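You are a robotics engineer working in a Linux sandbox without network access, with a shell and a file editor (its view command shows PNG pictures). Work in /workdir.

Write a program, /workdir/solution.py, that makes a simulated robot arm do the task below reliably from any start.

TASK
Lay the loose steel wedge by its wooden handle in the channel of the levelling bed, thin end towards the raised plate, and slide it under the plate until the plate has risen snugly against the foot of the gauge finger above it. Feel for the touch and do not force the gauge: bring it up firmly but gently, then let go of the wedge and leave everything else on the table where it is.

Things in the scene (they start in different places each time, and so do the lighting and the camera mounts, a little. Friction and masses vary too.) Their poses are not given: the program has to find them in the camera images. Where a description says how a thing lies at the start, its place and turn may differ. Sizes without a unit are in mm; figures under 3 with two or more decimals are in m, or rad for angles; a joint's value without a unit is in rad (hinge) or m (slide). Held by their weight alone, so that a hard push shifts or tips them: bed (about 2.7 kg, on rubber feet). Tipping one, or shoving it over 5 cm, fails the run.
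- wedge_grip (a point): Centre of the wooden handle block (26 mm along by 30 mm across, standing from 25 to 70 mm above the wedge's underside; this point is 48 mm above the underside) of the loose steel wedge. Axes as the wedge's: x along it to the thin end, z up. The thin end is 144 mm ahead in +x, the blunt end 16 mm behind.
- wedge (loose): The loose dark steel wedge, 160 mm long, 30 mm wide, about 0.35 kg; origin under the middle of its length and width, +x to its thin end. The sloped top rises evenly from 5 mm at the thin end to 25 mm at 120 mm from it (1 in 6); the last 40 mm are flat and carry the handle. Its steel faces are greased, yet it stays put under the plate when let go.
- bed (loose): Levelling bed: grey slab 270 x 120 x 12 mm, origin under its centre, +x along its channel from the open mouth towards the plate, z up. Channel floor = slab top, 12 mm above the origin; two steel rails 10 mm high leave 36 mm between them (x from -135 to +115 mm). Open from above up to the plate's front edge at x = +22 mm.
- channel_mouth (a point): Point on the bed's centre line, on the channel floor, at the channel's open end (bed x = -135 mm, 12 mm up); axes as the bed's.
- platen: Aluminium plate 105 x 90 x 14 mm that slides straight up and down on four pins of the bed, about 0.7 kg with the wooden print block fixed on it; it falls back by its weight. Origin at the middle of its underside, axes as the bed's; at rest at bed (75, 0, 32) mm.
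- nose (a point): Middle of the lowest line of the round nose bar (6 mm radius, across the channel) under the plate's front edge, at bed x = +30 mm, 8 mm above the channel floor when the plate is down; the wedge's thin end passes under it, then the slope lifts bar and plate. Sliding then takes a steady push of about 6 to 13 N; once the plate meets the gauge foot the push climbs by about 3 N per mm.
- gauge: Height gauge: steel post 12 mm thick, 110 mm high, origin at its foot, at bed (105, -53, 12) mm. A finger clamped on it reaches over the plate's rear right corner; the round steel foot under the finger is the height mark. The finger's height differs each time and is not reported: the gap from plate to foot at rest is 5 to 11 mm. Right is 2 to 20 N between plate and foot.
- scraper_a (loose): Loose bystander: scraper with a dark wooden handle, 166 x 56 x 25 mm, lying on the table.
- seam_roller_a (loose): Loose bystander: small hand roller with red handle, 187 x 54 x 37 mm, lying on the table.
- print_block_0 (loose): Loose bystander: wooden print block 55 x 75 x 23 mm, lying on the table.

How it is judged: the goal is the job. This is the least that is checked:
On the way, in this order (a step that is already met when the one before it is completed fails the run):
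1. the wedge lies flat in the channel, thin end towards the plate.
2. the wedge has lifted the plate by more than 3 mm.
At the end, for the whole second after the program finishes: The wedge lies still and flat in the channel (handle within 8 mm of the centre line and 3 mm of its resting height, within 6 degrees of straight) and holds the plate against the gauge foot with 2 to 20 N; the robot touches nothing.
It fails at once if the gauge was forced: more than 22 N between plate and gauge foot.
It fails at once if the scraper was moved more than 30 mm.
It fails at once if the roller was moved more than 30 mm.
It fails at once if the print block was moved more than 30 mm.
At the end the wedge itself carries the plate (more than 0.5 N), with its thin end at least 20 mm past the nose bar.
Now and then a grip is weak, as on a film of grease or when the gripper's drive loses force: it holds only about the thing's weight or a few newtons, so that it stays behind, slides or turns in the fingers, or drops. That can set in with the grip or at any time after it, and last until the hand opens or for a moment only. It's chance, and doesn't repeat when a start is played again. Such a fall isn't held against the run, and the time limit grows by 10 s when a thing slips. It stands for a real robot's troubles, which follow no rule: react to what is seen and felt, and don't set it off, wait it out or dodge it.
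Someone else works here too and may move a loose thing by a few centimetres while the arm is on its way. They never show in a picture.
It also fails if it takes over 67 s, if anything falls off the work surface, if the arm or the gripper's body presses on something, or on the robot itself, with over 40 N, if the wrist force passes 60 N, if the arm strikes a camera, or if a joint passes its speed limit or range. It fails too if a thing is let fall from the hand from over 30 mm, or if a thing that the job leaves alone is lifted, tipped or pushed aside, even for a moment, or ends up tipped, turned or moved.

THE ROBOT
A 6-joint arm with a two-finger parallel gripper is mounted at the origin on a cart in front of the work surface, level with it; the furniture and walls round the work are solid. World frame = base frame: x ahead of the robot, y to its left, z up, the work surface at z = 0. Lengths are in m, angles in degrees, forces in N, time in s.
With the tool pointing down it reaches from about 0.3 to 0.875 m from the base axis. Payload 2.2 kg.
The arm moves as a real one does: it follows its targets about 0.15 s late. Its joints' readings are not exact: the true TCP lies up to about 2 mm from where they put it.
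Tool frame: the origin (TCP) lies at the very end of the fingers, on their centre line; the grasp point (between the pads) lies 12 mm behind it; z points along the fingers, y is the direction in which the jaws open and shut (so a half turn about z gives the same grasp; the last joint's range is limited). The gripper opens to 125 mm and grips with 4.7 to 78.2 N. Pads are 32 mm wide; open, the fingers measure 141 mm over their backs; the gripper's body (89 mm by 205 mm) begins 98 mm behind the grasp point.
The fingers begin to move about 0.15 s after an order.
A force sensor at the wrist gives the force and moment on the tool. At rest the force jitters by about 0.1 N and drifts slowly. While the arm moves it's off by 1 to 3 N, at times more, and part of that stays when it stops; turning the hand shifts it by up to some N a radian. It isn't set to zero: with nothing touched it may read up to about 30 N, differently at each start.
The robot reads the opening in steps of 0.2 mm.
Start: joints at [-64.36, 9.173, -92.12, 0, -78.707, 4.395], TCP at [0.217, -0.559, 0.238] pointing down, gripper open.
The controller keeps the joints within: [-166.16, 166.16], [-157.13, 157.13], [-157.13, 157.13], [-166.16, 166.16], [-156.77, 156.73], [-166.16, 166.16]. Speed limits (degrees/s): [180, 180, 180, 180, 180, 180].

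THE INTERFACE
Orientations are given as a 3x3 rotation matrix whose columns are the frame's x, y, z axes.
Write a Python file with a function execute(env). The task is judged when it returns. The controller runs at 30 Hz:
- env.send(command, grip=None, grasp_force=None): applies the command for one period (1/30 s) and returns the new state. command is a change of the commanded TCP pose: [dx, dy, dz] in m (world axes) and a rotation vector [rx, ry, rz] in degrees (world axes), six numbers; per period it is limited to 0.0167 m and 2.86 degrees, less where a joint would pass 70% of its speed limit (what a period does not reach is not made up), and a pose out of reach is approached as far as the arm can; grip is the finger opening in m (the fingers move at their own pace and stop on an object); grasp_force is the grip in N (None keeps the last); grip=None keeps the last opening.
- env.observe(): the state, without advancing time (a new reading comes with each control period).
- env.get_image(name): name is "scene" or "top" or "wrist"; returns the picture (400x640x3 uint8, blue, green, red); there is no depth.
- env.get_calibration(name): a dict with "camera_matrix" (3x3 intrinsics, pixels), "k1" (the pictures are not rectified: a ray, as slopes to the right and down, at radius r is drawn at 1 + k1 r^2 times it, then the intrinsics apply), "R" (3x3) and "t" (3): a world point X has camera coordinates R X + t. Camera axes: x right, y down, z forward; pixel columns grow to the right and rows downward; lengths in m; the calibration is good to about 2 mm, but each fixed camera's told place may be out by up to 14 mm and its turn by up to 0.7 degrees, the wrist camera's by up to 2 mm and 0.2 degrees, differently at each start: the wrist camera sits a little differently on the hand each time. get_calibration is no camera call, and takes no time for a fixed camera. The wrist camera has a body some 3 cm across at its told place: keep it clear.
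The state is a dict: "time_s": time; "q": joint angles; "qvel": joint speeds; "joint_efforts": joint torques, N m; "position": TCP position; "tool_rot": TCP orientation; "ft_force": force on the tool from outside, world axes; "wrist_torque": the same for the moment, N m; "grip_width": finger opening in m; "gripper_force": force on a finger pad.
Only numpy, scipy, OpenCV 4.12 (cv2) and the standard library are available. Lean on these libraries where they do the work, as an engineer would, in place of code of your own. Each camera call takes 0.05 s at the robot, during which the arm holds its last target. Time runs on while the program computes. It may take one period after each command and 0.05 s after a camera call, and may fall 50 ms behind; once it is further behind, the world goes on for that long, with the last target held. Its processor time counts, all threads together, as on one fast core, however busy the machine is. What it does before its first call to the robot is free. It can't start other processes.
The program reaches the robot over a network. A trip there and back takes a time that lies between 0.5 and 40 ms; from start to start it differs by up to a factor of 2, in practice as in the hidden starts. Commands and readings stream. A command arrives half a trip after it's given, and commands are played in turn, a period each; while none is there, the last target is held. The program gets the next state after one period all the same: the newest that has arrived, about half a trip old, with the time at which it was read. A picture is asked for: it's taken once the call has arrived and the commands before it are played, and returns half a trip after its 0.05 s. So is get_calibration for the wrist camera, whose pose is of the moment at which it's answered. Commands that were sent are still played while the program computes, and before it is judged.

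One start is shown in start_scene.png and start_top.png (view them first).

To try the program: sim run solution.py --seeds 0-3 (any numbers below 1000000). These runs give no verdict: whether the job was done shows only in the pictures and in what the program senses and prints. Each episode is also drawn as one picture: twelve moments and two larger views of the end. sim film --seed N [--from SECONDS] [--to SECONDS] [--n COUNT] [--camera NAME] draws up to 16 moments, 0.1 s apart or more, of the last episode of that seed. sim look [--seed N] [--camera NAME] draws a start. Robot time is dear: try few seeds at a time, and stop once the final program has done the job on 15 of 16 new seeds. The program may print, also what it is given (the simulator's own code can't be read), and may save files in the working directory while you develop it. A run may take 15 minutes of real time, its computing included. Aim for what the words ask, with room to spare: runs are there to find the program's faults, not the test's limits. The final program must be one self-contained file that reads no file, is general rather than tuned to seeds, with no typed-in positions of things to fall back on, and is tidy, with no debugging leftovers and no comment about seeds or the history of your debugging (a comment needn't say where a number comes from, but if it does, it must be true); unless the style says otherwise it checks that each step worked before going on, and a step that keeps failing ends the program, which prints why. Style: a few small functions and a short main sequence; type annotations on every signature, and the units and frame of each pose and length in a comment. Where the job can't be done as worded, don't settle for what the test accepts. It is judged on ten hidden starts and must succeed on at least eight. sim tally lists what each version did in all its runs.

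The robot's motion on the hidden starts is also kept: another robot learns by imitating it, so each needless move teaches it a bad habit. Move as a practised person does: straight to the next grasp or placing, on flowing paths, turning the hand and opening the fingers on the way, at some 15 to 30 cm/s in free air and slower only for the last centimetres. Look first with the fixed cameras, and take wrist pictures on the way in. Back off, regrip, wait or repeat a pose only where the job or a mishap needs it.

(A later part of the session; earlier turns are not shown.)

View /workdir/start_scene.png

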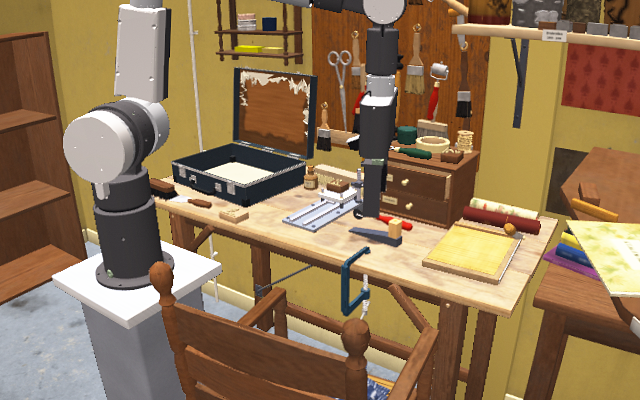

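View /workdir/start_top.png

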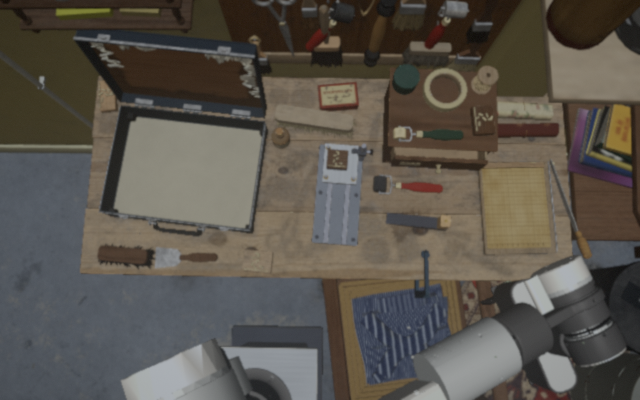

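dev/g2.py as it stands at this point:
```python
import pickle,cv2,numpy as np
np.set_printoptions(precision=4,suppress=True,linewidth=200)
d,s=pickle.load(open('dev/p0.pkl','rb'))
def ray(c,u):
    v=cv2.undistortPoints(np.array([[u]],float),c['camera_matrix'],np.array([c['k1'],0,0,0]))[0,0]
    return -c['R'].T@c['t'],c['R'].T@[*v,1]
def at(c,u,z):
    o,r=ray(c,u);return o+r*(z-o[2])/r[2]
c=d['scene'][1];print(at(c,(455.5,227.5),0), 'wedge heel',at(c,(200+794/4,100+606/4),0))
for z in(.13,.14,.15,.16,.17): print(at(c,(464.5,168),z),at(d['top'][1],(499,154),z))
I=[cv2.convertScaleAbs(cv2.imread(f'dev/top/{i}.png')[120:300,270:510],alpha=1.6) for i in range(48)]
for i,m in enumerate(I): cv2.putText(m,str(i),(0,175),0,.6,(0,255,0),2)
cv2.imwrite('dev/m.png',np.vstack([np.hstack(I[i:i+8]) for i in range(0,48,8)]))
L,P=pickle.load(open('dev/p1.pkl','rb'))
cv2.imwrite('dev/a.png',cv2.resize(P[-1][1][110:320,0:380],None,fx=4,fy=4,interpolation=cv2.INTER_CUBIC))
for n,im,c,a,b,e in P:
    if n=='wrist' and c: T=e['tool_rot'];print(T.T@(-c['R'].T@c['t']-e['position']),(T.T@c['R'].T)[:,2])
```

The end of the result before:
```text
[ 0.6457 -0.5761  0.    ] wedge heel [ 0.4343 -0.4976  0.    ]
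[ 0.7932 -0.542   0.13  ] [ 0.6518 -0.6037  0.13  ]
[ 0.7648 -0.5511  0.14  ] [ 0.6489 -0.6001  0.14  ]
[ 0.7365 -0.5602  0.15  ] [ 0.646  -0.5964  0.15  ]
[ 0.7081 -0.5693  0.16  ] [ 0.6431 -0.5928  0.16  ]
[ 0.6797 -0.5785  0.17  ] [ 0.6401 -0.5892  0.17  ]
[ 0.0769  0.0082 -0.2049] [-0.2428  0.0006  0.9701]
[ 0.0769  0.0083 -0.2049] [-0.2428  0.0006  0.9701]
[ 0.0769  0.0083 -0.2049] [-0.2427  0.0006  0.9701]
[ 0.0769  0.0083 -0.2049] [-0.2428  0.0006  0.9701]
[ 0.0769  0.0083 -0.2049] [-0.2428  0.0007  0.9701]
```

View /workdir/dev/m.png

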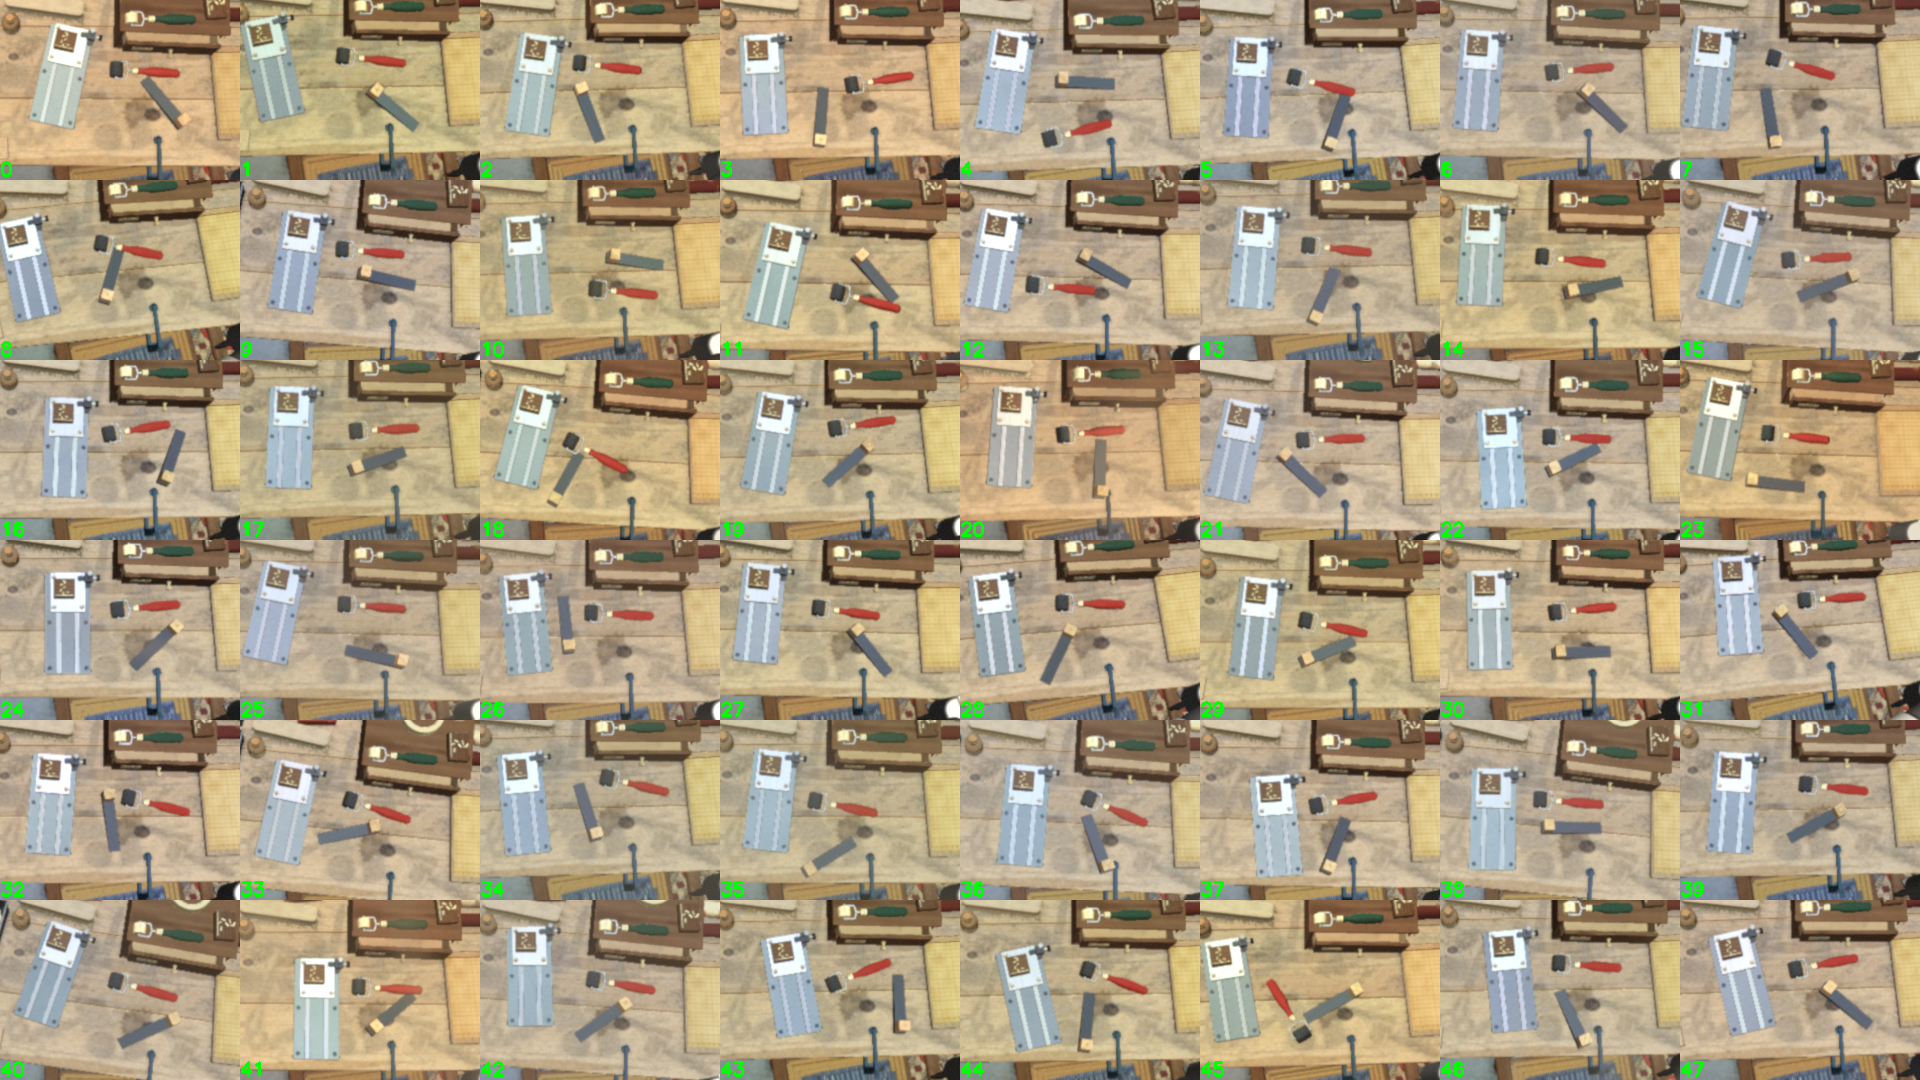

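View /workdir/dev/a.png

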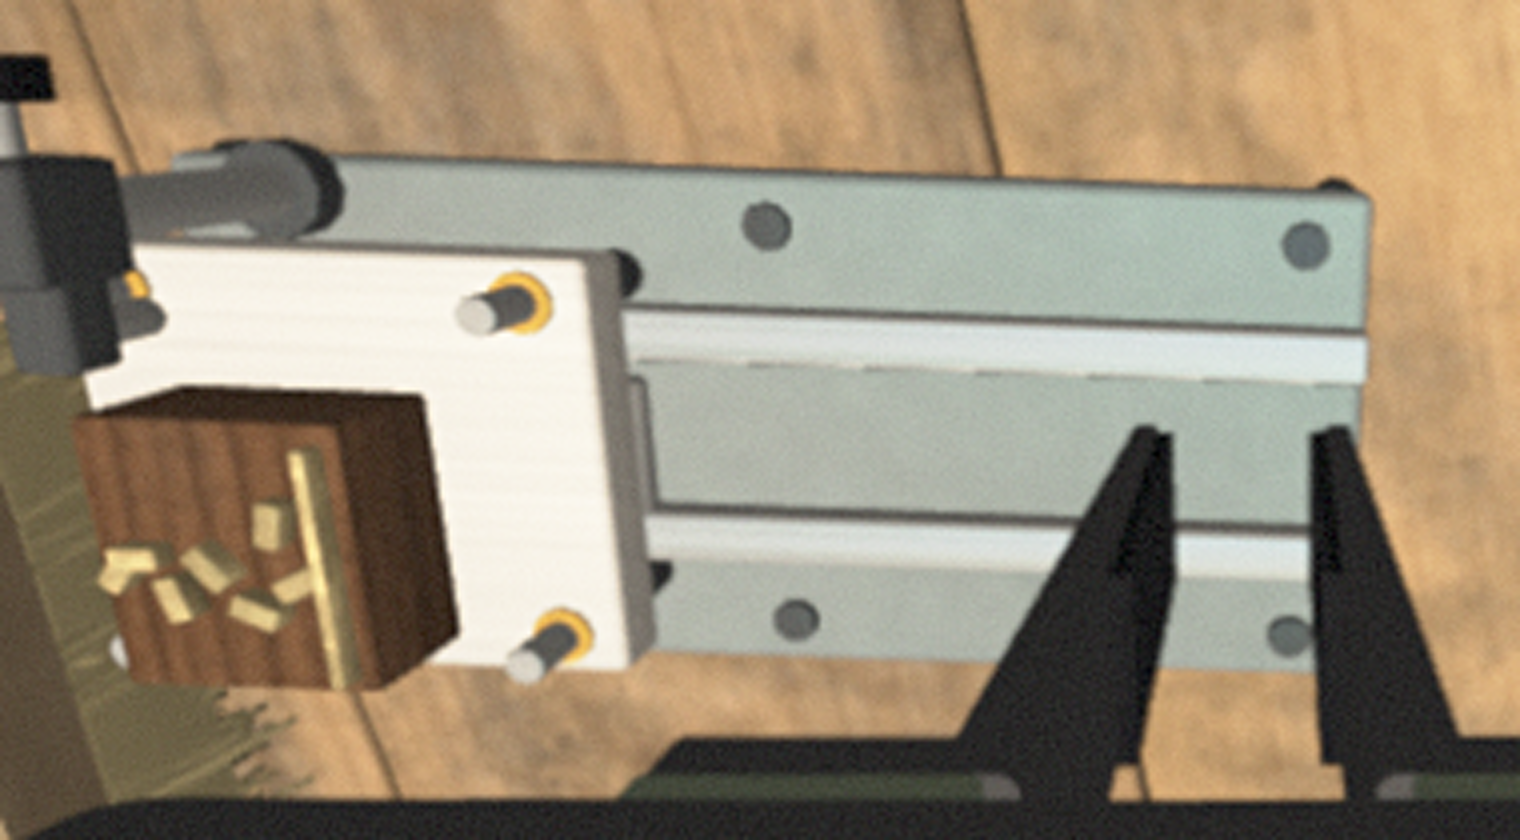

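```bash
cd /workdir; mkdir -p dev/cap; cat > dev/p2.py <<'E'
import numpy as np, pickle, time
def execute(env):
    s=env.observe(); d={n:(env.get_image(n),env.get_calibration(n)) for n in ("top","wrist","scene")}
    print(s['position'].round(4),env.observe()['position'].round(4),env.observe()['time_s'])
    pickle.dump((d,s),open('/workdir/dev/cap/last.pkl','wb'))
E
for s in 4 10 11 12 20 27 28 32 36 45; do sim run dev/p2.py --seeds $s | grep '\[ '; mv dev/cap/last.pkl dev/cap/$s.pkl; done; cp dev/p0.pkl dev/cap/0.pkl
cat > dev/g3.py <<'E'
import pickle,cv2,numpy as np
L,P=pickle.load(open('dev/p1.pkl','rb'))
cv2.imwrite('dev/a.png',np.hstack([cv2.resize(cv2.convertScaleAbs(P[i][1][0:300,0:220],alpha=1.5),None,fx=3,fy=3,interpolation=cv2.INTER_CUBIC) for i in (4,5,11)]))
E
python3 dev/g3.py
```

View /workdir/dev/a.png

```text
    [ 0.2158 -0.5537  0.2294] [ 0.2158 -0.5537  0.2294] 0.1667
    [ 0.2158 -0.5537  0.2294] [ 0.2158 -0.5537  0.2294] 0.1667
    [ 0.2158 -0.5537  0.2294] [ 0.2158 -0.5537  0.2294] 0.1667
    [ 0.2158 -0.5537  0.2294] [ 0.2158 -0.5537  0.2294] 0.1667
    [ 0.2158 -0.5537  0.2294] [ 0.2158 -0.5537  0.2295] 0.1667
    [ 0.2158 -0.5537  0.2294] [ 0.2158 -0.5537  0.2294] 0.175
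    [ 0.2158 -0.5537  0.2294] [ 0.2158 -0.5537  0.2294] 0.175
    [ 0.2158 -0.5537  0.2294] [ 0.2158 -0.5537  0.2294] 0.175
    [ 0.2158 -0.5537  0.2294] [ 0.2158 -0.5537  0.2294] 0.1667
    [ 0.2158 -0.5537  0.2294] [ 0.2158 -0.5537  0.2294] 0.175
```

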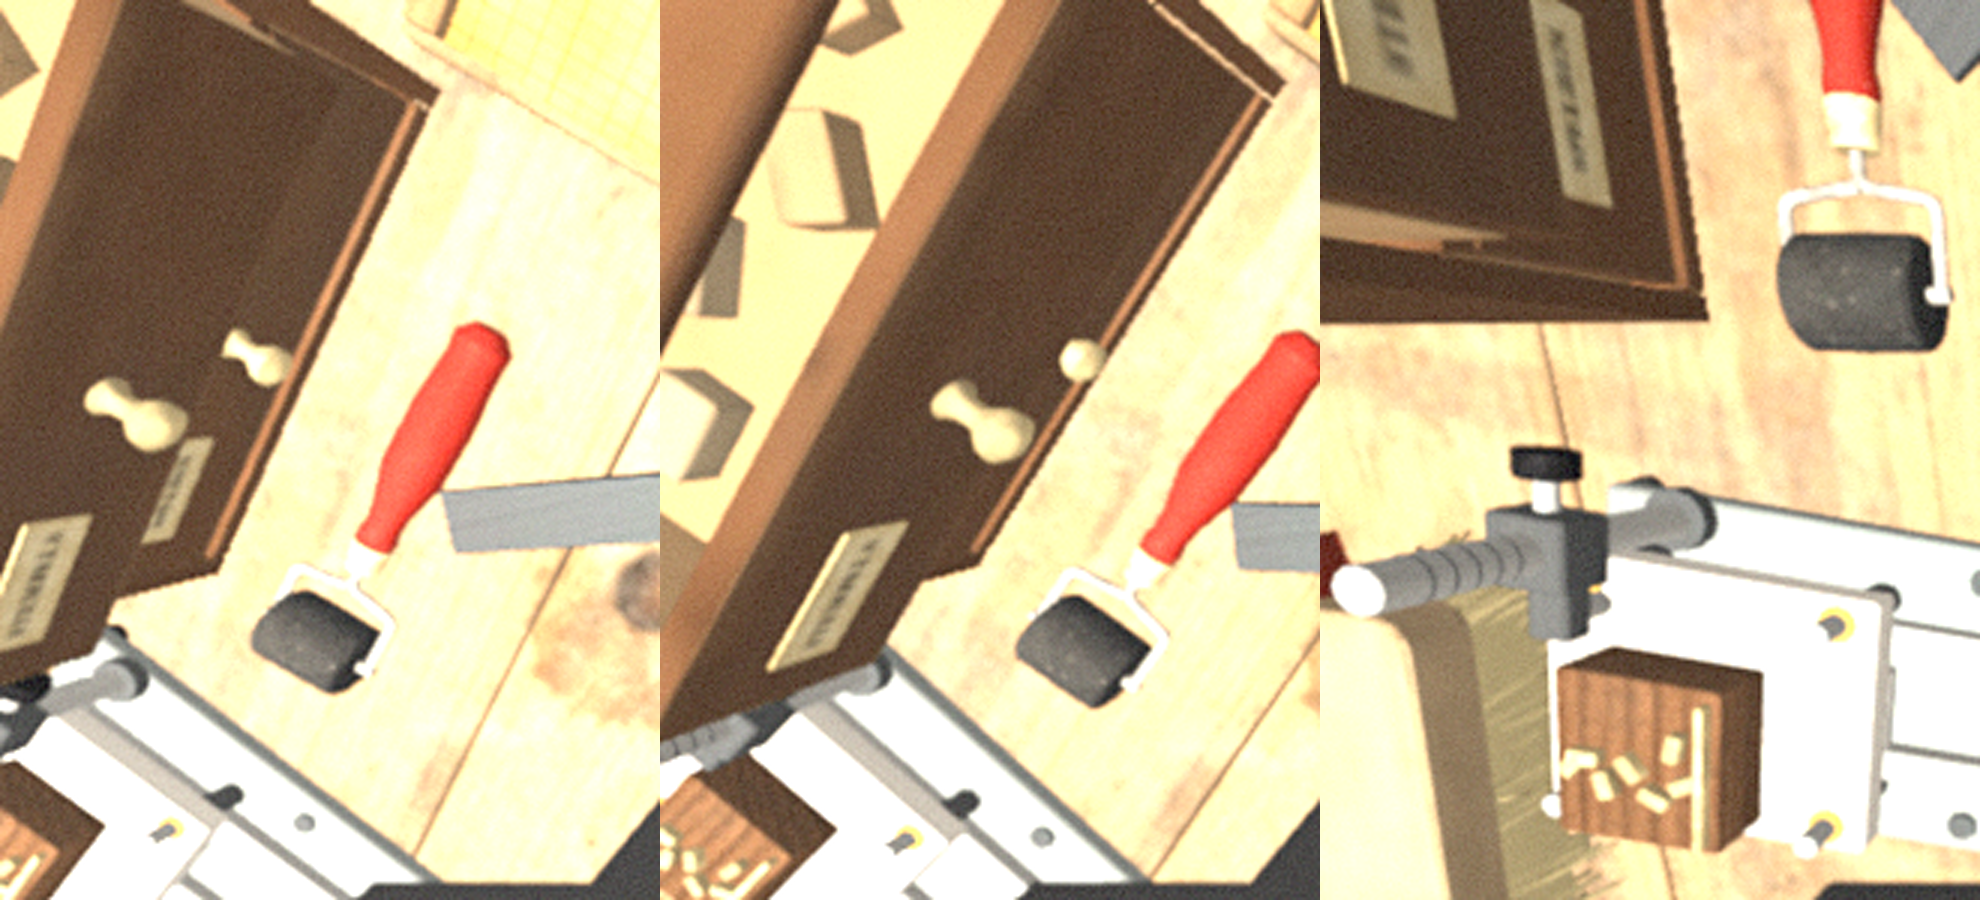

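```bash
cd /workdir; cat > dev/g3.py <<'E'
import pickle,cv2,numpy as np
np.set_printoptions(precision=4,suppress=True,linewidth=200)
L,P=pickle.load(open('dev/p1.pkl','rb'))
def H(R,p): T=np.eye(4);T[:3,:3]=R;T[:3,3]=p;return T
c0=P[1][2];he=np.linalg.inv(H(P[1][5]['tool_rot'],P[1][5]['position']))@np.linalg.inv(H(c0['R'],c0['t']))
def ray(i,u):
    T=H(P[i][4]['tool_rot'],P[i][4]['position'])@he
    v=cv2.undistortPoints(np.array([[u]],float),c0['camera_matrix'],np.array([c0['k1'],0,0,0]))[0,0]
    r=T[:3,:3]@[*v,1];return T[:3,3],r/np.linalg.norm(r)
def at(i,u,z,k=2):
    o,r=ray(i,u);return o+r*(z-o[k])/r[k]
def tri(*a):
    A=0;b=0
    for i,u in a:
        o,r=ray(i,u);M=np.eye(3)-np.outer(r,r);A=A+M;b=b+M@o
    return np.linalg.solve(A,b)
print('knob',tri((4,(155/3,424/3)),(5,(342/3,435/3)),(7,(104,146)),(9,(1e0*0+772-640,85))if 0 else (6,(101,157))))
print('knob base',tri((4,(103/3,398/3)),(5,(293/3,400/3)),(7,(80,137))))
print('floor corners',at(4,(438/3,92/3),0),at(4,(217/3,572/3),0),at(11,(387/3,320/3),0))
for x in (.61,.62,.63):print('drawer top',at(4,(170/3,0),x,0),at(5,(395/3,0),x,0),at(5,(0,720/3),x,0))
for x in (.635,.645):print('top',at(5,(150/3,0),x,0))
f=lambda u,v,z:at(15,(u/4-.375,110+v/4-.375),z)
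print('slab',f(1368,200,.012),f(700,168,.012),f(700,652,.012),f(1300,668,.012))
for v in (316,362,521,562): print(f(700,v,.022))
print('plate',f(582,261,.046),f(628,668,.046))
print('screws',f(767,227,.012),f(1305,246,.012),f(796,620,.012),f(1289,636,.012))
E
python3 dev/g3.py
```

```text
knob [ 0.6051 -0.4376  0.1287]
knob base [ 0.6094 -0.4461  0.1342]
floor corners [ 0.6467 -0.5644  0.    ] [ 0.6513 -0.3182  0.    ] [ 0.6463 -0.3205  0.    ]
drawer top [ 0.61   -0.5548  0.1589] [ 0.61   -0.5461  0.1699] [ 0.61   -0.3484  0.1743]
drawer top [ 0.62   -0.5535  0.148 ] [ 0.62   -0.5454  0.1558] [ 0.62   -0.3334  0.1606]
drawer top [ 0.63   -0.5523  0.1371] [ 0.63   -0.5446  0.1418] [ 0.63   -0.3185  0.1468]
top [ 0.635  -0.5189  0.1872]
top [ 0.645  -0.5166  0.1763]
slab [ 0.4246 -0.2149  0.012 ] [ 0.5704 -0.2478  0.012 ] [ 0.6059 -0.1328  0.012 ] [ 0.4592 -0.1029  0.012 ]
[ 0.5748 -0.2164  0.022 ]
[ 0.578  -0.2063  0.022 ]
[ 0.5893 -0.1696  0.022 ]
[ 0.5924 -0.1597  0.022 ]
plate [ 0.5813 -0.2339  0.046 ] [ 0.6002 -0.1468  0.046 ]
screws [ 0.5593 -0.2324  0.012 ] [ 0.4402 -0.2071  0.012 ] [ 0.5798 -0.1372  0.012 ] [ 0.4604 -0.112   0.012 ]
```

```bash
cd /workdir; cat > dev/vis.py <<'E'
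"""Lay the wedge in the bed's channel and slide it in until the plate meets the gauge.

Units are m, s, N and rad. A pose is a 4x4 matrix that takes a thing's own frame to the
world (robot base) frame, unless its comment names another frame.
"""
from dataclasses import dataclass
from itertools import product
from typing import Any, Callable, NamedTuple, Optional, Sequence

import cv2
import numpy as np
from scipy.optimize import least_squares
from scipy.spatial.transform import Rotation

cv2.setNumThreads(1)
Array = np.ndarray


class Failure(Exception):
    """A step did not work; the message says why."""


# ------------------------------------------------------------------ geometry

def pose(shift: Sequence[float] = (0, 0, 0), turn: Sequence[float] = (0, 0, 0)) -> Array:
    """Pose from a position (m) and a rotation vector (rad), both in the parent frame."""
    matrix = np.eye(4)
    matrix[:3, :3] = cv2.Rodrigues(np.array(turn, float))[0]
    matrix[:3, 3] = shift
    return matrix


def apply(frame: Array, points: Array) -> Array:
    """Points (m) given in `frame`, expressed in its parent frame."""
    return points @ frame[:3, :3].T + frame[:3, 3]


def heading(frame: Array) -> float:
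    """Turn (rad) of a frame's x axis about its parent's z axis."""
    return float(np.arctan2(frame[1, 0], frame[0, 0]))


def wrap(angle: float) -> float:
    """The same angle (rad) within half a turn of zero."""
    return (angle + np.pi) % (2 * np.pi) - np.pi


def prism(profile: Sequence[tuple[float, float]], width: float) -> Array:
    """Corners (m) of an (x, z) profile drawn out to `width` about y = 0."""
    return np.array([(x, y, z) for x, z in profile for y in (-width / 2, width / 2)])


def box(x: Sequence[float], y: Sequence[float], z: Sequence[float]) -> Array:
    """Corners (m) of the box with these extents."""
    return np.array(list(product(x, y, z)))


class Shape(NamedTuple):
    """What a thing looks like: a grey convex body with a wooden block on it (m, own frame)."""
    name: str
    body: Array
    block: Array
    patch: tuple[float, float, float, float]  # grey area from above: centre x, z, length, width
    colour: tuple[float, float, float]  # blue, green, red weights that make the body come out dark


# The wedge's frame is taken on its underside, below the handle's centre; +x to the thin end.
WEDGE = Shape("wedge",
              prism([(-0.016, 0), (0.144, 0), (0.144, 0.005), (0.024, 0.025), (-0.016, 0.025)], 0.03),
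              box((-0.013, 0.013), (-0.015, 0.015), (0.025, 0.07)),
              (0.076, 0.015, 0.136, 0.03), (-1, 0, 2))
BED = Shape("bed", box((-0.135, 0.135), (-0.06, 0.06), (0.002, 0.012)),
            box((0.055, 0.11), (-0.015, 0.04), (0.046, 0.07)),
            (0.0, 0.012, 0.27, 0.12), (-1, 0, 1))
# Parts of the hand that hide things from the wrist camera (m, tool frame; the finger when shut).
FINGER = np.vstack([box((-0.016, 0.016), (0, 0.008), (0,)), box((-0.018, 0.018), (0, 0.036), (-0.1,))])
PALM = box((-0.04, 0.016), (-0.13, 0.13), (-0.11,))


# -------------------------------------------------------------------- vision

@dataclass
class View:
    """A picture with what is needed to draw the world into it."""
    image: Array
    calibration: dict
    camera: Array  # pose of the camera
    covers: list[Array]  # corners (m, world) of convex things that are in the way

    def project(self, points: Array) -> Array:
        """Pixels (column, row) of world points (m)."""
        local = (points - self.camera[:3, 3]) @ self.camera[:3, :3]
        ray = np.clip(local[..., :2] / np.maximum(local[..., 2:], 0.01), -1.7, 1.7)
        ray *= 1 + self.calibration["k1"] * (ray ** 2).sum(-1, keepdims=True)
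        matrix = np.asarray(self.calibration["camera_matrix"])
        return ray @ matrix[:2, :2].T + matrix[:2, 2]

    def shows(self, pixels: Array) -> Array:
        """Which pixels lie in the picture and are not covered."""
        shown = np.all((pixels > 3) & (pixels < np.array(self.image.shape[1::-1]) - 4), axis=-1)
        for cover in self.covers:
            shown &= depth_in(self.project(cover), pixels) < -4
        return shown

    def sample(self, pixels: Array) -> Array:
        """Colours at a 2-D array of pixels."""
        return cv2.remap(self.image, pixels.astype(np.float32), None, cv2.INTER_LINEAR,
                         borderMode=cv2.BORDER_REPLICATE).astype(np.float32)


def hull(corners: Array) -> tuple[Array, Array]:
    """Indices of the convex hull of 2-D corners, and the outward normal of the side after each."""
    order = cv2.convexHull(corners.astype(np.float32), returnPoints=False).ravel()
    side = corners[np.roll(order, -1)] - corners[order]
    return order, side[:, ::-1] * (1, -1) / (np.linalg.norm(side, axis=1, keepdims=True) + 1e-9)


def depth_in(corners: Array, points: Array) -> Array:
    """How far 2-D points lie inside the convex hull of `corners` (same unit; negative outside)."""
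    order, normals = hull(corners)
    return ((corners[order] * normals).sum(1) - points @ normals.T).min(-1)


def silhouette(view: View, corners: Array) -> tuple[Array, Array]:
    """Points (m, world) round a convex solid's outline, and their outward normals in the picture."""
    order, normals = hull(view.project(corners))
    starts, ends = corners[order], corners[np.roll(order, -1)]
    counts = (50 * np.sqrt(np.linalg.norm(ends - starts, axis=1))).astype(int)
    points = [np.linspace(a, b, n + 2)[1:-1] for a, b, n in zip(starts, ends, counts)]
    return np.vstack(points), np.repeat(normals, counts, axis=0)


def outline(view: View, shape: Shape, place: Array) -> tuple[Array, Array]:
    """Like `silhouette`, for the visible grey part of a thing at the pose `place`."""
    body, block = apply(place, shape.body), apply(place, shape.block)
    points, normals = silhouette(view, body)
    keep = depth_in(view.project(block), view.project(points)) < -1
    if shape is WEDGE:
        rim, inward = silhouette(view, block)
        keep = np.r_[keep, depth_in(view.project(body), view.project(rim)) > 1]
        points, normals = np.vstack([points, rim]), np.vstack([normals, -inward])
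    keep &= view.shows(view.project(points))
    return points[keep], normals[keep]


def fit(view: View, shape: Shape, place: Array) -> tuple[Array, float]:
    """Slide and turn the pose `place` in its own plane on to the picture's edges.

    Returns the pose and the share of its outline that lies on an edge.
    """
    for reach in (9, 5, 3):  # pixels searched on either side of the outline
        points, normals = outline(view, shape, place)
        if len(points) < 20:
            return place, 0.0
        steps = np.arange(-reach - 1, reach + 1.1, 0.25)
        pixels = view.project(points)
        profile = view.sample(pixels[:, None] + steps[:, None] * normals[:, None]) @ shape.colour
        rise = profile[:, 8:] - profile[:, :-8]
        best = np.argmax(rise * (1 - 0.4 * (steps[4:-4] / reach) ** 2), axis=1)
        strength = rise[np.arange(len(best)), best]
        sharp = strength > max(8, 0.2 * np.percentile(strength, 80))
        edges = pixels + steps[4 + best, None] * normals
        own = apply(np.linalg.inv(place), points)

        def moved(change: Array) -> Array:
            return place @ pose((change[0], change[1], 0), (0, 0, change[2]))

        def misses(change: Array) -> Array:
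            across = ((view.project(apply(moved(change), own)) - edges) * normals).sum(1)
            return np.r_[across * sharp, change * (20, 20, 2)]

        result = least_squares(misses, np.zeros(3), loss="cauchy", f_scale=reach / 4,
                               x_scale=(1, 1, 15), max_nfev=6)
        place = moved(result.x)
    return place, float(np.mean(sharp & (np.abs(result.fun[:-3]) < 1.3)))


BENCH = ((0.35, 0.75), (-0.65, 0.1))
def search(view: View, shape: Shape) -> list[Array]:
    """The two poses, end for end, at which the bench looks most like the thing's grey patch."""
    cell, margin = 0.004, 0.012  # m
    centre, height, length, width = shape.patch
    grid = np.stack(np.meshgrid(np.arange(*BENCH[0], cell), np.arange(*BENCH[1], cell), height,
                                indexing="ij"), -1)[:, :, 0]
    pixels = view.project(grid)
    shown = view.shows(pixels)
    if not shown.any():
        return []
    logs = np.log(view.sample(pixels) + 8)
    logs -= np.median(logs[shown], axis=0)
    grey = np.clip((logs[..., 0] - logs[..., 2]) / 0.25, 0, 1)
    dark = np.clip(-logs[..., 1] / 0.3, 0, 1)
    likeness = np.where(shown, grey * (dark if shape is WEDGE else 1 - dark), 0.3).astype(np.float32)
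    span = int((np.hypot(length, width) / 2 + margin) / cell) + 1
    x, y = np.mgrid[-span:span + 1, -span:span + 1] * cell
    found = []
    for yaw in np.radians(np.arange(0, 180, 7.5)):
        outside = np.maximum(np.abs(x * np.cos(yaw) + y * np.sin(yaw)) - length / 2,
                             np.abs(y * np.cos(yaw) - x * np.sin(yaw)) - width / 2)
        inner, ring = outside < 0, (outside > 0) & (outside < margin)
        score = cv2.filter2D(likeness, -1, inner / inner.sum() - ring / ring.sum())
        _, peak, _, (column, row) = cv2.minMaxLoc(score)
        found.append((peak, row, column, yaw))
    _, row, column, yaw = max(found)
    return [pose((*grid[row, column, :2], 0), (0, 0, turn)) @ pose((-centre, 0, 0))
            for turn in (yaw, yaw - np.pi)]
E
cat > dev/t1.py <<'E'
import sys,pickle,time,glob;sys.path.insert(0,'dev')
from vis import *
def H(R,p): T=np.eye(4);T[:3,:3]=R;T[:3,3]=p;return T
d,s=pickle.load(open('dev/p0.pkl','rb'));c=d['top'][1]
def mark(v,sh,p):
    top=sh.block[1::2];pts=top.mean(0)+.5*(top-top.mean(0))
    return v.sample(v.project(apply(p,pts))[None])[0].mean(0).round()
for i in range(48):
    v=View(cv2.imread(f'dev/top/{i}.png'),c,np.linalg.inv(H(c['R'],c['t'])),[])
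    o='%2d'%i;t=time.time()
    for sh in (WEDGE,BED):
        r=sorted([fit(v,sh,p) for p in search(v,sh)],key=lambda r:-r[1])
        o+=' | %.3f %.3f %4.0f  %.2f %.2f'%(*r[0][0][:2,3],np.degrees(heading(r[0][0])),r[0][1],r[1][1])+' %s %s'%(mark(v,sh,r[0][0]),mark(v,sh,r[1][0]))
    print(o,'%.3f'%(time.time()-t))
for f in sorted(glob.glob('dev/cap/*')):
    d,s=pickle.load(open(f,'rb'));T=H(s['tool_rot'],s['position']);o=f
    for n in('top','wrist'):
        im,c=d[n];fi=FINGER+(0,.0625,0)
        v=View(im,c,np.linalg.inv(H(c['R'],c['t'])),[apply(T,x) for x in(fi,fi*(1,-1,1),PALM)] if n=='wrist' else [])
        r=sorted([fit(v,WEDGE,p) for p in search(v,WEDGE)],key=lambda r:-r[1])
        o+=' | %.3f %.3f %4.0f  %.2f %.2f'%(*r[0][0][:2,3],np.degrees(heading(r[0][0])),r[0][1],r[1][1])
    print(o)
E
OMP_NUM_THREADS=1 python3 dev/t1.py
```

```text
 0 | 0.449 -0.497   37  0.99 0.68 [ 92. 127. 156.] [ 52.  66. 117.] | 0.575 -0.190  167  0.94 0.94 [128. 135. 130.] [51. 70. 92.] 0.133
 1 | 0.525 -0.379 -129  0.93 0.64 [ 95. 139. 154.] [ 85. 116. 123.] | 0.596 -0.109   12  0.91 0.91 [48. 70. 83.] [110. 114. 104.] 0.115
 2 | 0.534 -0.290 -160  0.97 0.55 [102. 140. 158.] [ 88. 117. 130.] | 0.553 -0.170  171  0.97 0.97 [124. 126. 117.] [50. 67. 83.] 0.115
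 3 | 0.399 -0.285   -6  1.00 0.80 [110. 150. 170.] [ 86. 113. 133.] | 0.552 -0.139    3  0.97 0.97 [50. 68. 90.] [134. 127. 122.] 0.116
 4 | 0.557 -0.294  -93  0.91 0.62 [102. 128. 145.] [ 91. 106. 116.] | 0.561 -0.146  171  0.97 0.97 [135. 122. 114.] [57. 70. 84.] 0.111
 5 | 0.390 -0.362  -21  0.92 0.65 [110. 135. 147.] [ 95. 110. 120.] | 0.546 -0.155   -4  0.88 0.88 [59. 69. 81.] [130. 114. 107.] 0.113
 6 | 0.527 -0.408 -134  0.93 0.59 [104. 129. 147.] [ 92. 105. 113.] | 0.564 -0.129   -5  0.94 0.94 [62. 72. 85.] [131. 120. 114.] 0.113
 7 | 0.396 -0.272    8  0.96 0.83 [ 99. 128. 148.] [ 92. 106. 116.] | 0.569 -0.106  174  0.84 0.84 [123. 116. 107.] [55. 69. 83.] 0.112
 8 | 0.461 -0.302  -17  0.81 0.73 [111. 141. 160.] [ 77.  96. 108.] | 0.541 -0.097   13  0.96 0.96 [52. 69. 83.] [130. 118. 109.] 0.116
 9 | 0.523 -0.351 -103  0.86 0.61 [107. 133. 154.] [ 94. 111. 122.] | 0.560 -0.178  171  0.98 0.98 [132. 121. 112.] [56. 67. 81.] 0.115
10 | 0.567 -0.376  -99  0.84 0.67 [ 93. 132. 150.] [68. 90. 99.] | 0.549 -0.147    4  0.95 0.95 [52. 71. 85.] [118. 118. 110.] 0.114
11 | 0.564 -0.394 -140  0.93 0.76 [103. 142. 163.] [ 86. 113. 125.] | 0.524 -0.175  167  0.96 0.96 [128. 132. 121.] [53. 72. 89.] 0.112
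12 | 0.566 -0.352 -119  0.88 0.57 [ 95. 120. 138.] [ 99. 117. 130.] | 0.565 -0.118  170  0.98 0.98 [137. 130. 122.] [56. 68. 84.] 0.119
13 | 0.407 -0.325  -25  1.00 0.82 [100. 129. 146.] [ 77.  93. 109.] | 0.570 -0.170  175  0.96 0.96 [136. 130. 120.] [59. 72. 84.] 0.110
14 | 0.474 -0.368  -78  0.92 0.76 [ 94. 132. 149.] [ 84. 111. 123.] | 0.577 -0.136   -3  0.97 0.97 [51. 72. 88.] [124. 126. 117.] 0.111
15 | 0.512 -0.474  110  0.87 0.63 [ 96. 119. 133.] [72. 68. 65.] | 0.580 -0.163  165  0.97 0.97 [134. 126. 116.] [61. 72. 84.] 0.108
16 | 0.456 -0.458  -22  0.85 0.62 [ 98. 126. 140.] [ 97. 112. 122.] | 0.545 -0.199   -2  0.97 0.97 [56. 68. 82.] [130. 122. 111.] 0.111
17 | 0.483 -0.328  -70  0.90 0.78 [ 98. 130. 145.] [ 81. 108. 119.] | 0.572 -0.158   -2  0.95 0.95 [57. 73. 85.] [132. 122. 112.] 0.107
18 | 0.403 -0.220  -30  0.97 0.82 [ 90. 130. 143.] [ 88. 114. 126.] | 0.574 -0.152  166  0.97 0.97 [124. 129. 118.] [49. 69. 86.] 0.110
19 | 0.544 -0.418  131  0.85 0.54 [ 88. 113. 128.] [76. 69. 63.] | 0.558 -0.161  169  0.98 0.98 [128. 122. 113.] [58. 72. 85.] 0.109
20 | 0.420 -0.391   -4  0.70 0.62 [ 88. 123. 150.] [ 44.  56. 115.] | 0.573 -0.164   -4  0.97 0.97 [48. 66. 87.] [121. 126. 127.] 0.114
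21 | 0.517 -0.247 -134  0.88 0.73 [100. 125. 144.] [ 95. 108. 118.] | 0.536 -0.123  168  0.96 0.96 [128. 119. 112.] [63. 74. 88.] 0.109
22 | 0.481 -0.321  -64  0.97 0.80 [114. 139. 153.] [ 88. 102. 117.] | 0.515 -0.187    3  0.87 0.87 [55. 67. 80.] [139. 130. 116.] 0.108
23 | 0.452 -0.213  -97  0.90 0.68 [ 93. 137. 156.] [ 84. 113. 132.] | 0.596 -0.128  169  0.97 0.97 [115. 122. 118.] [48. 69. 87.] 0.109
24 | 0.535 -0.481  133  0.87 0.56 [104. 135. 150.] [71. 64. 60.] | 0.555 -0.204   -0  0.98 0.98 [56. 69. 84.] [120. 112. 104.] 0.111
25 | 0.448 -0.443   77  0.93 0.55 [108. 132. 152.] [ 95. 107. 116.] | 0.586 -0.118  168  0.96 0.96 [135. 122. 116.] [60. 72. 84.] 0.110
26 | 0.487 -0.257    4  0.95 0.80 [ 98. 126. 145.] [ 86.  96. 104.] | 0.555 -0.145    5  0.95 0.95 [56. 69. 84.] [117. 112. 103.] 0.109
27 | 0.528 -0.381 -142  0.84 0.65 [ 97. 128. 144.] [ 94. 116. 125.] | 0.584 -0.131  174  0.95 0.95 [136. 128. 118.] [55. 70. 83.] 0.111
28 | 0.526 -0.312  154  0.85 0.58 [ 97. 127. 143.] [ 94. 116. 131.] | 0.554 -0.121    7  0.97 0.97 [54. 68. 84.] [124. 118. 112.] 0.111
29 | 0.452 -0.303  -67  0.86 0.82 [ 98. 131. 150.] [ 70.  92. 118.] | 0.543 -0.175  173  0.96 0.96 [128. 124. 116.] [49. 69. 83.] 0.109
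30 | 0.472 -0.336  -88  0.76 0.58 [ 92. 127. 144.] [ 94. 116. 128.] | 0.564 -0.155    1  0.97 0.97 [55. 71. 88.] [131. 128. 121.] 0.113
31 | 0.578 -0.289 -142  0.88 0.72 [102. 129. 142.] [ 97. 110. 119.] | 0.605 -0.178    4  0.96 0.96 [57. 68. 82.] [136. 126. 117.] 0.110
32 | 0.570 -0.311 -174  0.88 0.57 [ 95. 120. 136.] [ 96. 112. 124.] | 0.553 -0.161   -4  0.98 0.98 [54. 66. 83.] [131. 124. 117.] 0.110
33 | 0.484 -0.376  101  0.93 0.67 [ 92. 120. 138.] [ 98. 117. 129.] | 0.533 -0.151  167  1.00 1.00 [130. 124. 117.] [54. 68. 84.] 0.110
34 | 0.468 -0.328   16  0.94 0.68 [106. 132. 146.] [ 90. 104. 112.] | 0.554 -0.140    5  0.97 0.97 [62. 73. 84.] [128. 119. 108.] 0.115
35 | 0.376 -0.257  -58  0.99 0.80 [ 97. 123. 134.] [56. 66. 72.] | 0.563 -0.159  173  0.97 0.97 [129. 121. 109.] [61. 76. 85.] 0.109
36 | 0.384 -0.402   17  0.88 0.68 [102. 128. 141.] [60. 64. 66.] | 0.523 -0.195  175  0.96 0.96 [130. 120. 108.] [62. 73. 85.] 0.114
37 | 0.381 -0.358  -23  0.97 0.75 [107. 138. 152.] [ 89. 107. 120.] | 0.494 -0.225    4  0.96 0.96 [55. 70. 85.] [124. 118. 110.] 0.112
38 | 0.489 -0.308  -91  0.86 0.69 [104. 130. 146.] [ 90. 106. 118.] | 0.513 -0.165   -1  0.96 0.96 [62. 75. 88.] [133. 126. 115.] 0.111
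39 | 0.525 -0.441  117  1.00 0.55 [ 92. 115. 129.] [72. 66. 61.] | 0.557 -0.165   -4  0.98 0.98 [54. 66. 79.] [132. 120. 109.] 0.109
40 | 0.455 -0.481  114  0.84 0.52 [ 97. 119. 133.] [70. 66. 61.] | 0.581 -0.164  160  0.97 0.97 [125. 117. 107.] [59. 72. 84.] 0.110
41 | 0.432 -0.375  -52  0.76 0.65 [103. 144. 165.] [ 69.  91. 123.] | 0.487 -0.227   -1  0.94 0.94 [58. 78. 95.] [129. 132. 122.] 0.108
42 | 0.494 -0.407  125  0.85 0.60 [ 95. 120. 134.] [77. 74. 70.] | 0.574 -0.157    0  0.96 0.96 [62. 74. 86.] [126. 118. 108.] 0.111
43 | 0.433 -0.498   -1  0.89 0.61 [106. 136. 154.] [ 89. 110. 120.] | 0.550 -0.213    9  0.98 0.98 [51. 66. 80.] [124. 114. 102.] 0.116
44 | 0.386 -0.351   -7  0.99 0.64 [101. 134. 152.] [ 81.  98. 107.] | 0.515 -0.205   12  0.97 0.97 [51. 69. 84.] [117. 114. 104.] 0.110
45 | 0.531 -0.439  118  0.84 0.57 [ 86. 121. 138.] [74. 77. 72.] | 0.539 -0.103    9  0.96 0.96 [50. 71. 88.] [110. 117. 110.] 0.109
46 | 0.398 -0.397   22  0.87 0.78 [109. 138. 152.] [ 89. 106. 116.] | 0.562 -0.210    5  0.98 0.98 [56. 72. 84.] [120. 110. 104.] 0.111
47 | 0.533 -0.414 -129  0.98 0.72 [106. 138. 158.] [ 90. 106. 117.] | 0.559 -0.188   13  0.97 0.97 [53. 66. 82.] [122. 114. 108.] 0.112
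dev/cap/0.pkl | 0.449 -0.497   37  0.99 0.68 | 0.467 -0.477   38  0.55 0.51
dev/cap/10.pkl | 0.539 -0.409 -100  0.89 0.70 | 0.543 -0.413  -99  0.97 0.37
dev/cap/11.pkl | 0.556 -0.402 -139  0.93 0.77 | 0.569 -0.401 -138  0.94 0.46
dev/cap/12.pkl | 0.556 -0.366 -118  0.89 0.58 | 0.560 -0.376 -118  0.99 0.38
dev/cap/20.pkl | 0.745 -0.000   85  0.43 0.40 | 0.397 -0.414   -6  0.94 0.39
dev/cap/27.pkl | 0.514 -0.420 -140  0.86 0.64 | 0.501 -0.416 -139  0.98 0.36
dev/cap/28.pkl | 0.502 -0.330  150  0.85 0.58 | 0.262 -0.456    4  0.35 0.31
dev/cap/32.pkl | 0.558 -0.312 -174  0.82 0.58 | 0.419 -0.352    7  0.72 0.70
dev/cap/36.pkl | 0.388 -0.417   20  0.87 0.68 | 0.389 -0.411   19  0.97 0.49
dev/cap/4.pkl | 0.546 -0.308  -95  0.91 0.62 | 0.557 -0.316  -94  0.95 0.33
dev/cap/45.pkl | 0.538 -0.472  117  0.85 0.65 | 0.460 -0.334  -63  0.56 0.44
```

```bash
cd /workdir; cat > dev/t2.py <<'E'
import sys,pickle,time,glob;sys.path.insert(0,'dev')
from vis import *
def H(R,p): T=np.eye(4);T[:3,:3]=R;T[:3,3]=p;return T
def draw(im,v,sh,p,col):
    for u in v.project(outline(v,sh,p)[0]): cv2.circle(im,tuple(((u+.5)*2).astype(int)),1,col,-1)
I=[]
for f in (0,28,32,45):
    d,s=pickle.load(open(f'dev/cap/{f}.pkl','rb'));T=H(s['tool_rot'],s['position'])
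    im,c=d['wrist'];fi=FINGER+(0,.0625,0)
    v=View(im,c,np.linalg.inv(H(c['R'],c['t'])),[apply(T,x) for x in(fi,fi*(1,-1,1),PALM)])
    im=cv2.resize(im,None,fx=2,fy=2)
    r=sorted([(*fit(v,WEDGE,p),p) for p in search(v,WEDGE)],key=lambda r:-r[1])[0]
    draw(im,v,WEDGE,r[0],(0,255,0));draw(im,v,WEDGE,r[2],(255,0,0))
    for cv in v.covers: cv2.polylines(im,[cv2.convexHull((v.project(cv)*2).astype(np.int32))],True,(0,0,255))
    I.append(im[100:700,:960])
cv2.imwrite('dev/a.png',np.vstack([np.hstack(I[:2]),np.hstack(I[2:])]))
L,P=pickle.load(open('dev/p1.pkl','rb'))
c0=P[1][2];he=np.linalg.inv(H(P[1][5]['tool_rot'],P[1][5]['position']))@np.linalg.inv(H(c0['R'],c0['t']))
for n,im,c,a,b,e in P:
    if n!='wrist':continue
    T=H(b['tool_rot'],b['position']);fi=FINGER+(0,b['grip_width']/2,0)
    v=View(im,c0,T@he,[apply(T,x) for x in(fi,fi*(1,-1,1),PALM)])
    o='%.2f %s'%(b['time_s'],((b['position']-a['position'])*1e3).round())
    for sh in (WEDGE,BED):
        r=sorted([fit(v,sh,p) for p in search(v,sh)],key=lambda r:-r[1])
        o+=' | %.4f %.4f %5.1f  %.2f %.2f'%(*r[0][0][:2,3],np.degrees(heading(r[0][0])),r[0][1],r[1][1])
    print(o)
E
python3 dev/t2.py
```

View /workdir/dev/a.png

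```text
0.12 [ 0. -0.  0.] | 0.6098 -0.3681 -142.8  0.59 0.54 | 0.3786 -0.5315  77.8  0.14 0.14
0.51 [ 7.  1. -0.] | 0.4711 -0.4749  37.6  0.61 0.48 | 0.3611 -0.5048  56.7  0.32 0.20
0.90 [12.  4. -5.] | 0.4516 -0.4878  37.4  0.96 0.49 | 0.5520 -0.1767 168.6  0.61 0.61
1.29 [13.  4. -5.] | 0.4526 -0.4880  36.9  0.82 0.59 | 0.6527 -0.1979 168.5  0.64 0.64
1.69 [11.  4. -4.] | 0.4517 -0.4896  37.1  0.96 0.11 | 0.5492 -0.1802 -10.3  0.48 0.44
2.69 [ 0.  0. -0.] | 0.4426 -0.4929  36.7  1.00 0.42 | 0.5830 -0.2615 -121.0  0.30 0.22
4.02 [-0. -0. -0.] | 0.4426 -0.4928  36.7  0.97 0.36 | 0.6854 -0.5992  37.5  0.07 0.07
4.42 [0. 9. 1.] | 0.4425 -0.4842  35.4  0.93 0.44 | 0.6568 -0.6154  35.9  0.11 0.11
4.83 [ 0. 17.  1.] | 0.4400 -0.4771  34.4  1.00 0.83 | 0.6391 -0.1615  86.2  0.17 0.16
5.22 [ 0. 19.  1.] | 0.4370 -0.4764  34.4  0.97 0.43 | 0.5841 -0.2024 164.6  0.21 0.16
5.62 [ 0. 12.  1.] | 0.8026 -0.2443 -178.0  0.31 0.20 | 0.5693 -0.1777 -13.7  0.75 0.58
6.61 [-0.  0. -0.] | 0.8064 -0.2598 179.5  0.42 0.24 | 0.5680 -0.1856 -12.1  0.76 0.65
8.06 [-0.  0. -0.] | 0.7883 -0.2380 -170.9  0.24 0.21 | 0.5680 -0.1855 167.9  0.60 0.28
```

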